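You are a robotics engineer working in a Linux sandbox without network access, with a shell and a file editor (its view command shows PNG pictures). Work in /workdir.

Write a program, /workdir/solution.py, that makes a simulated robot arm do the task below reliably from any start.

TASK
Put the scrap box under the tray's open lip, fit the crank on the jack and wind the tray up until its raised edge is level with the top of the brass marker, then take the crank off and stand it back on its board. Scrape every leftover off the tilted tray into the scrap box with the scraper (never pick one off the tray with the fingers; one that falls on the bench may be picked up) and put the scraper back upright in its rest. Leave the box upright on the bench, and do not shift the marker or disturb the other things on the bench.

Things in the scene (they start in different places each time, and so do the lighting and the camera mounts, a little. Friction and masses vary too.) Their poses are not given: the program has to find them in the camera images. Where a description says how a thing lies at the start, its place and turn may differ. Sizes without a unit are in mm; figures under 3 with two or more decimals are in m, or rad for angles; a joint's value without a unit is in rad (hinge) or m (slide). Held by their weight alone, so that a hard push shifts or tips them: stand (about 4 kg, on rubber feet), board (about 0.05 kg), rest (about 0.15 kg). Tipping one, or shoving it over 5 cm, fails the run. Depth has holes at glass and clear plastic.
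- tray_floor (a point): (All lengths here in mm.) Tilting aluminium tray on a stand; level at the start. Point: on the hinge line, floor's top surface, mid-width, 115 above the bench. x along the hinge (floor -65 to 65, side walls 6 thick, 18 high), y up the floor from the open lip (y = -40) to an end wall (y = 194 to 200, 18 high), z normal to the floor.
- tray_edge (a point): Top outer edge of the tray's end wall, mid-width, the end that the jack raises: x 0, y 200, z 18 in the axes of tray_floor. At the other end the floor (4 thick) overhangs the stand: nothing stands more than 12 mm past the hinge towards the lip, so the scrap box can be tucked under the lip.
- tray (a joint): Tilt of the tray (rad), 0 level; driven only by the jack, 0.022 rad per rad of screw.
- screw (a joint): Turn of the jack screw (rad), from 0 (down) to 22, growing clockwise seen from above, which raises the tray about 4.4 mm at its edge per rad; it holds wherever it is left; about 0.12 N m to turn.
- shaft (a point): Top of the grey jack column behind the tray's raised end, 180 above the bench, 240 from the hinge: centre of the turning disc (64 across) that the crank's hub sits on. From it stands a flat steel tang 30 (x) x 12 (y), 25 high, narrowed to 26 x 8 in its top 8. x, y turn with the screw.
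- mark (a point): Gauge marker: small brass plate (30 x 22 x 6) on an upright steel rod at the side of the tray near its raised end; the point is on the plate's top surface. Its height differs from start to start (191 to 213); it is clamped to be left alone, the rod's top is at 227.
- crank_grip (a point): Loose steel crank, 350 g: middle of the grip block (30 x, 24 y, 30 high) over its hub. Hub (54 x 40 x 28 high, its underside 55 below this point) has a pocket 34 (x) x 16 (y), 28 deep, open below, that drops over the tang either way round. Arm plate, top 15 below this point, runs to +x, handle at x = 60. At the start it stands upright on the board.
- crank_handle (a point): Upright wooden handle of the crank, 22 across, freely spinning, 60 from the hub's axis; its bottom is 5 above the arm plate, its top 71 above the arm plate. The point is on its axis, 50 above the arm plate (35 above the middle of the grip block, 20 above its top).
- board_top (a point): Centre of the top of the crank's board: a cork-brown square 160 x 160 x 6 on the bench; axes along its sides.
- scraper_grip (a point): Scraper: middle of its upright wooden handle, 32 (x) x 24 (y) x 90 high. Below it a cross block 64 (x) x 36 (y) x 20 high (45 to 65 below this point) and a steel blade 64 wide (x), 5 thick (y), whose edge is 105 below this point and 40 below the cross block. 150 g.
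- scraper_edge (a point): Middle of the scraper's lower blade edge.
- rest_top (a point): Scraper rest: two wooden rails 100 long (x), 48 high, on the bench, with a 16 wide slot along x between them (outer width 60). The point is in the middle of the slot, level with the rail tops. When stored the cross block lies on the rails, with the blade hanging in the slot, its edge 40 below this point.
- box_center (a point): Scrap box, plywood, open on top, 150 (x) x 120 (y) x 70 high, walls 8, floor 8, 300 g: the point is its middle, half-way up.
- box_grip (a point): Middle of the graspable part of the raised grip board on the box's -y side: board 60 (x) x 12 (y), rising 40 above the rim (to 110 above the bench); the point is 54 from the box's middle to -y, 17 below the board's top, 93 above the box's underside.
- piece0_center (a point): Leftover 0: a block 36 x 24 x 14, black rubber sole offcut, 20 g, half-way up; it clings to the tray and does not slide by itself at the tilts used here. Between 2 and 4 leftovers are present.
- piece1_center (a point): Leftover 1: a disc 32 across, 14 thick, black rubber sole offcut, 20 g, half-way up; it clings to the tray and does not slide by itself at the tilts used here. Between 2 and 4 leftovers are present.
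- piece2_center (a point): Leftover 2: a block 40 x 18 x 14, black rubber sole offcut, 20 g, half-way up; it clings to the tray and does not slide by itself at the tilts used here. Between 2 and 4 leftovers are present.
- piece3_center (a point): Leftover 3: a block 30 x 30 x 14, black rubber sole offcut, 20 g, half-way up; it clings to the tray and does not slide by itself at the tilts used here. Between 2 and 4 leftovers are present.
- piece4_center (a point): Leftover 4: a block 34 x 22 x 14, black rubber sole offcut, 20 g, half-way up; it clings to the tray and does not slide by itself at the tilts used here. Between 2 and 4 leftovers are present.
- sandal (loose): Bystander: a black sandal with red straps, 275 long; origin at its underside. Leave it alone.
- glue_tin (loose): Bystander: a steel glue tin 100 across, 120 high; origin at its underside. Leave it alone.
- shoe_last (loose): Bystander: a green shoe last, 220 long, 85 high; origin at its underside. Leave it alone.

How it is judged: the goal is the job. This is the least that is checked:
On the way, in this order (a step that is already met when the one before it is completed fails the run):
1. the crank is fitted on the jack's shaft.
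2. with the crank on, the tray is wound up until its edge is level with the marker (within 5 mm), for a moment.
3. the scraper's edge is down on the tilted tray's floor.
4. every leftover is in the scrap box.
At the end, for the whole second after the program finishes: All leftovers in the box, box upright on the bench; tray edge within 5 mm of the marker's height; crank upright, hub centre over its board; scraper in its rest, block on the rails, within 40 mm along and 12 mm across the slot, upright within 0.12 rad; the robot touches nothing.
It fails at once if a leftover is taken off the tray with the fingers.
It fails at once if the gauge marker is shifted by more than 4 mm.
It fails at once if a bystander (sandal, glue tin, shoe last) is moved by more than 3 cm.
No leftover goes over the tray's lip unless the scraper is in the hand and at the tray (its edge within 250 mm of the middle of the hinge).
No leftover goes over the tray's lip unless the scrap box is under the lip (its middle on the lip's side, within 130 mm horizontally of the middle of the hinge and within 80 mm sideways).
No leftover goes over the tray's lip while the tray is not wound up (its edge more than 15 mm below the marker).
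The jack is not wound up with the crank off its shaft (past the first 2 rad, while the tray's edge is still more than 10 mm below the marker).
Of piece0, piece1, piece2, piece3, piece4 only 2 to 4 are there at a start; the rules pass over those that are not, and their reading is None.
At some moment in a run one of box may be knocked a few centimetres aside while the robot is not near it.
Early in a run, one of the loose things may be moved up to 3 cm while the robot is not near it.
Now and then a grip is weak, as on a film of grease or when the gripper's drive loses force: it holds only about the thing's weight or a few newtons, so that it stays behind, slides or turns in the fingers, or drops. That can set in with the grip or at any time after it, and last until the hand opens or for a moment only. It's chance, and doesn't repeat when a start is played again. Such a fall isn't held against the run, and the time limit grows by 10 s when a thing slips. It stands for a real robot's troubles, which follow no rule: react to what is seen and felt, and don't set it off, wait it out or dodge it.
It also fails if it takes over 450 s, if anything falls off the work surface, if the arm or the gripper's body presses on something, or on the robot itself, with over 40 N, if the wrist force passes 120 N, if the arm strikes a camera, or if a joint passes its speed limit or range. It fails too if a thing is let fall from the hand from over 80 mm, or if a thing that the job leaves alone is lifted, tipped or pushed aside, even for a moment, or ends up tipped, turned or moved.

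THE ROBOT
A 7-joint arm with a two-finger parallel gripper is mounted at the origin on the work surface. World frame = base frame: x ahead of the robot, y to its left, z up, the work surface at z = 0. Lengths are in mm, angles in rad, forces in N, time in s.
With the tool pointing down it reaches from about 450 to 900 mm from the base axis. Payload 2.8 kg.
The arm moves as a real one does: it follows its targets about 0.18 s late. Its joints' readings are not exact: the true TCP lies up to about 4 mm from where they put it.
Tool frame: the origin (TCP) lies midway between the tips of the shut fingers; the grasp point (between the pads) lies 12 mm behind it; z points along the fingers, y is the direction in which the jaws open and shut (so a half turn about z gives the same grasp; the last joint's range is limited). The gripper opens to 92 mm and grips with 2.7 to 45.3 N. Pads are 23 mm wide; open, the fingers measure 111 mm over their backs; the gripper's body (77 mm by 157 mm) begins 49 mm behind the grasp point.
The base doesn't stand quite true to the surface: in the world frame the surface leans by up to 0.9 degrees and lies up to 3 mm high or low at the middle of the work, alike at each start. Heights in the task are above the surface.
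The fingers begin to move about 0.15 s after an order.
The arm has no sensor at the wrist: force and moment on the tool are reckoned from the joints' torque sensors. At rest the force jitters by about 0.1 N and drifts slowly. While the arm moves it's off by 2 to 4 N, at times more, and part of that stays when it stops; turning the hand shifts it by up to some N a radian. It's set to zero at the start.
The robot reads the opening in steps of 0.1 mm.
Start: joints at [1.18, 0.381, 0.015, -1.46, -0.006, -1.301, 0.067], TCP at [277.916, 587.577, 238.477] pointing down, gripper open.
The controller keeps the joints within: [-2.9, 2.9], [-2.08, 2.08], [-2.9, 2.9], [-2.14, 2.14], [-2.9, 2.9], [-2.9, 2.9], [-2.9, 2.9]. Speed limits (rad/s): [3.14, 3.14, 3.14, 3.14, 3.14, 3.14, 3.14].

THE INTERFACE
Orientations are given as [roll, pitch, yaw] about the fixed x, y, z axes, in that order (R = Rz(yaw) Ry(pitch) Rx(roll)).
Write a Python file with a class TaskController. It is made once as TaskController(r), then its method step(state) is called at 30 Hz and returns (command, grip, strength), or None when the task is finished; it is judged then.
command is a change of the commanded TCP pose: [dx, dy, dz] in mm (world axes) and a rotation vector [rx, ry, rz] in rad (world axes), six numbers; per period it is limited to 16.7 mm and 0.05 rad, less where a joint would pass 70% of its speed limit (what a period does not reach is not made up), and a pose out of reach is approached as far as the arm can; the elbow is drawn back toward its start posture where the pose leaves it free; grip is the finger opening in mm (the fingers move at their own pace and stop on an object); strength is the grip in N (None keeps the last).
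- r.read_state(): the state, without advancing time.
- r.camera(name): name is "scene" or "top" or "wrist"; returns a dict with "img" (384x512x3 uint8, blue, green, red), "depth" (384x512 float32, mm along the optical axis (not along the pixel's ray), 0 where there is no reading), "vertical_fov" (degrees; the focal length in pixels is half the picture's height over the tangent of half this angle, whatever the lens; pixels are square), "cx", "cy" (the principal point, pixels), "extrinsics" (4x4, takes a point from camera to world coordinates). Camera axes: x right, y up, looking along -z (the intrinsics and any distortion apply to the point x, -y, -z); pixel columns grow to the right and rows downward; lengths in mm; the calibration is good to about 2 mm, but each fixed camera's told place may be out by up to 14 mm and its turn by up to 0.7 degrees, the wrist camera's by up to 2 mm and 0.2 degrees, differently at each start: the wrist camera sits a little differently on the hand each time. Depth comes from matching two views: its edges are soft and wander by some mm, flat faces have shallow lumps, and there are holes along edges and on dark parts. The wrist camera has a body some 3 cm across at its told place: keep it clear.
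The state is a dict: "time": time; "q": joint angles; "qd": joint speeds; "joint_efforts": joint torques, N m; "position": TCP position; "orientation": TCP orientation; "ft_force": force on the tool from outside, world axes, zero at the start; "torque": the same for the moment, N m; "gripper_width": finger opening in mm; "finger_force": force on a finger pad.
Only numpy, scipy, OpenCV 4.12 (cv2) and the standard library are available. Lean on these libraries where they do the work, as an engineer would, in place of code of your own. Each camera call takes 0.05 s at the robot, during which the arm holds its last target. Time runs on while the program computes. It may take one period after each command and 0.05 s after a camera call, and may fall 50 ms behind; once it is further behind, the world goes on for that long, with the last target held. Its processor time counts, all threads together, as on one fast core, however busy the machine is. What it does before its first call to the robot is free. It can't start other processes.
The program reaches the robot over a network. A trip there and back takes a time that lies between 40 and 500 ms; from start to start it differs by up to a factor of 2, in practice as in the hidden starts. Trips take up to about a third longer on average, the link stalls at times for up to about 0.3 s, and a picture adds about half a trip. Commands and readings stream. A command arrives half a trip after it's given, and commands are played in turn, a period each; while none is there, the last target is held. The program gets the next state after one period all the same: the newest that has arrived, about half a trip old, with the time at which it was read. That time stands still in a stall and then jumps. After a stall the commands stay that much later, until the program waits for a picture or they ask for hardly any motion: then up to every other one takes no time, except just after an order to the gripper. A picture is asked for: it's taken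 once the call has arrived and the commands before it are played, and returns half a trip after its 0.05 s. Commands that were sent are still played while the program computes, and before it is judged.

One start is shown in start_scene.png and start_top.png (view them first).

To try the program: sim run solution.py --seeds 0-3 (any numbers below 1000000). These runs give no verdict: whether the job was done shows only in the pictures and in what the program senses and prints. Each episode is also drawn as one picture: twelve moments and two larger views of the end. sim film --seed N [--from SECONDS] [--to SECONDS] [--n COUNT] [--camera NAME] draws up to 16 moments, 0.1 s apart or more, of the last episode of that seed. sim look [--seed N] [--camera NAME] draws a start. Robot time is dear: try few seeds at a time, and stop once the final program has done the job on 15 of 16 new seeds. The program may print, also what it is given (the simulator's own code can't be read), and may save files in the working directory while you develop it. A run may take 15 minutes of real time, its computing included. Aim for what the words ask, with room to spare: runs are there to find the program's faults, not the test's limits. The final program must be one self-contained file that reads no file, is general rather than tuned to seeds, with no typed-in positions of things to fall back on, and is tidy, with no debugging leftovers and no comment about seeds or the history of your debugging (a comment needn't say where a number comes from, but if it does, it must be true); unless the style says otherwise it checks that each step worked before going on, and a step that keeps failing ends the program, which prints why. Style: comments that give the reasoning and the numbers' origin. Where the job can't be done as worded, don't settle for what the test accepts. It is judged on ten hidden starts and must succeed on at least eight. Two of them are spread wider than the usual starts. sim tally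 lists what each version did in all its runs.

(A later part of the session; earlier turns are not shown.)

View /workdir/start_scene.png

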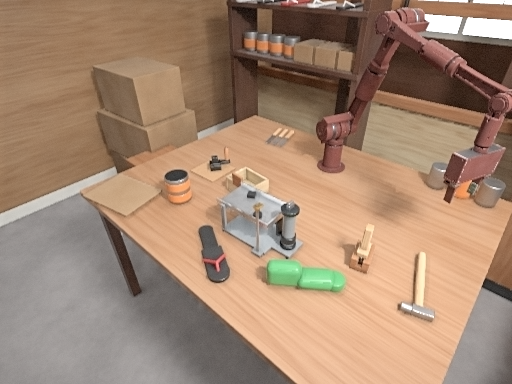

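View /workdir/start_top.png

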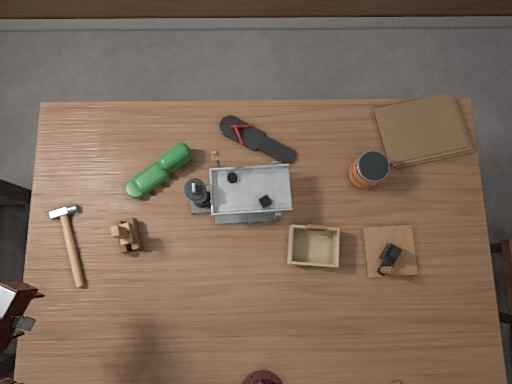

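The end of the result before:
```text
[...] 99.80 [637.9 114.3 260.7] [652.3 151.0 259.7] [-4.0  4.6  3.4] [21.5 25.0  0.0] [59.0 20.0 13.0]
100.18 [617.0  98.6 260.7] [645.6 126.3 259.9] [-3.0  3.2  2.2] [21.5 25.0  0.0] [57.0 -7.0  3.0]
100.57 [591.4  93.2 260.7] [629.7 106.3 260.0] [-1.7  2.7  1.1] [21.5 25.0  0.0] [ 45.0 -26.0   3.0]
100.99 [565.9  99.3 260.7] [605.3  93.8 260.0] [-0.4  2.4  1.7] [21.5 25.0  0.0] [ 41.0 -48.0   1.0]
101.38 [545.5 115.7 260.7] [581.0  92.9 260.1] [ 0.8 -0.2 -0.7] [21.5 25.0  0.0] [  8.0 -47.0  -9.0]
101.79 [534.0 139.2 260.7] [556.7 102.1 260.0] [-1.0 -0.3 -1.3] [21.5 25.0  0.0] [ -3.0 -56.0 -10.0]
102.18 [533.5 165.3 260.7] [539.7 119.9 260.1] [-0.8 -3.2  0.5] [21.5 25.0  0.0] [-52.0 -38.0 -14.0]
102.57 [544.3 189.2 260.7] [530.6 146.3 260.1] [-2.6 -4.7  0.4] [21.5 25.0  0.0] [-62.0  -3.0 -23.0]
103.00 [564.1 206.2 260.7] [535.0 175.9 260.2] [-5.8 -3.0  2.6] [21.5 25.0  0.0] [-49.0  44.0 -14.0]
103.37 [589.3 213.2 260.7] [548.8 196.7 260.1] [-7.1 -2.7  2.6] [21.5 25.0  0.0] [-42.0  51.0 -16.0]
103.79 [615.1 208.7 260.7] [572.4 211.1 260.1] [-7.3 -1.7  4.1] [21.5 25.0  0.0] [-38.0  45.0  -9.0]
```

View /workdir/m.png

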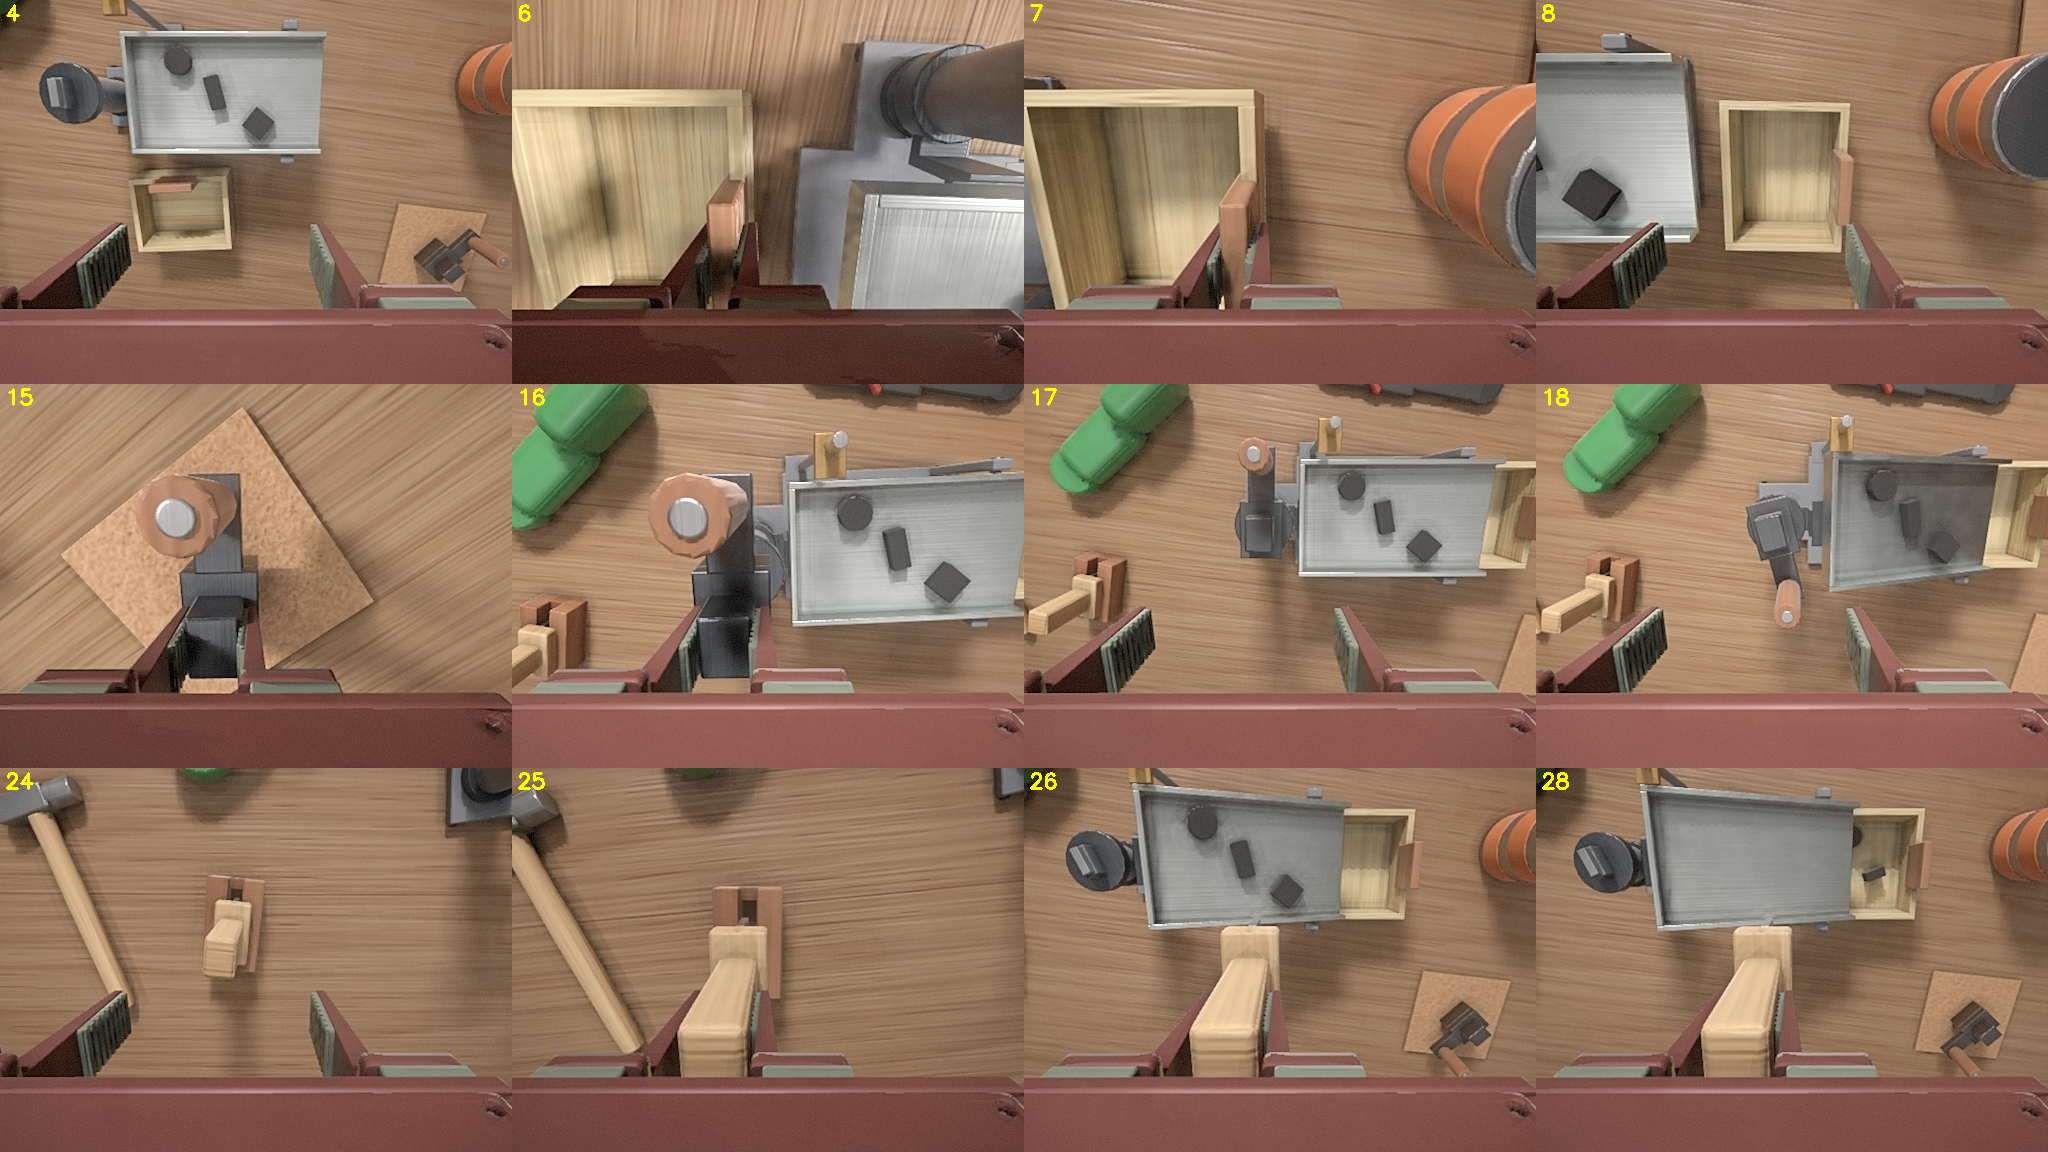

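```bash
cd /workdir; cat > dev/t2.py <<'E'
import sys,pickle; sys.path.insert(0,'dev')
exec(open('dev/p1.py').read()+open('dev/p2.py').read())
d=pickle.load(open('data/2a180156.pkl','rb'))
m=d['map']; im=cv2.applyColorMap(np.clip(np.sqrt(np.maximum(m,0)/230)*255,0,255).astype(np.uint8),cv2.COLORMAP_TURBO)[::-1,::-1]
cv2.imwrite('m.png',cv2.resize(im,None,fx=4,fy=4,interpolation=cv2.INTER_NEAREST))
v=View(*d['views'][4])
for b in leftovers_on(d['stand'],v): print(len(b),b.min(0),b.max(0))
L=d['log']; np.set_printoptions(precision=2,suppress=True)
for r in L[(L[:,0]>2.5)&(L[:,0]<7.5)][::4]: print(r[:7])
E
python3 dev/t2.py
```

View /workdir/m.png

```text
599 [ 25.39647729 120.42674062   7.00686085] [ 56.02232418 152.59805623  16.57053068]
491 [-16.8292444   81.26008231   7.03600774] [ 22.99808105 105.8113323   16.32996087]
505 [-51.41005118  20.41163842   7.26593682] [-16.60736492  55.95863965  15.92563444]
[  2.58 395.76 300.97 301.96 329.89 466.19 266.8 ]
[  2.73 410.62 265.12 310.07 345.23 428.55 275.22]
[  2.86 425.47 229.28 318.19 359.71 392.98 283.11]
[  2.99 440.33 193.43 326.31 374.1  357.54 291.01]
[  3.12 455.19 157.58 334.42 387.89 324.15 298.5 ]
[  3.25 470.05 121.74 342.54 402.62 288.51 306.57]
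[  3.38 484.91  85.89 350.65 416.74 252.59 313.82]
[  3.52 499.77  50.04 358.77 431.25 214.77 320.87]
[  3.64 514.63  14.2  366.88 443.36 185.34 327.32]
[  3.77 526.52 -14.48 373.38 457.32 151.5  336.42]
[  3.91 529.49 -21.65 375.   472.02 115.89 344.75]
[  4.05 529.49 -21.65 375.   487.74  78.09 353.42]
[  4.17 529.49 -21.65 375.   501.64  44.73 361.07]
[  4.32 529.49 -21.65 375.   516.47   7.97 369.18]
[  4.44 529.49 -21.65 375.   523.93 -16.58 373.88]
[  4.58 529.49 -21.65 375.   527.97 -21.64 375.81]
[  4.72 529.49 -21.65 375.   529.77 -19.09 375.86]
[  4.86 529.49 -21.65 375.   530.83 -20.03 375.45]
[  4.97 529.49 -21.65 375.   531.37 -20.7  376.24]
[  5.11 529.49 -21.65 375.   531.59 -21.3  377.23]
[  5.24 531.41 -21.46 377.16 531.11 -21.66 376.96]
[  5.38 531.41 -21.46 377.16 530.8  -21.81 376.73]
[  6.8  531.94 -19.06 379.63 531.05 -19.42 378.92]
[  6.92 533.17 -15.63 377.55 531.04 -19.41 378.91]
[  7.07 538.06  -1.92 369.22 531.05 -19.4  378.92]
[  7.2  544.18  15.22 358.81 531.05 -19.41 378.93]
[  7.35 550.3   32.36 348.4  531.04 -19.35 378.88]
[  7.47 556.42  49.5  337.98 531.52 -17.78 377.81]
```

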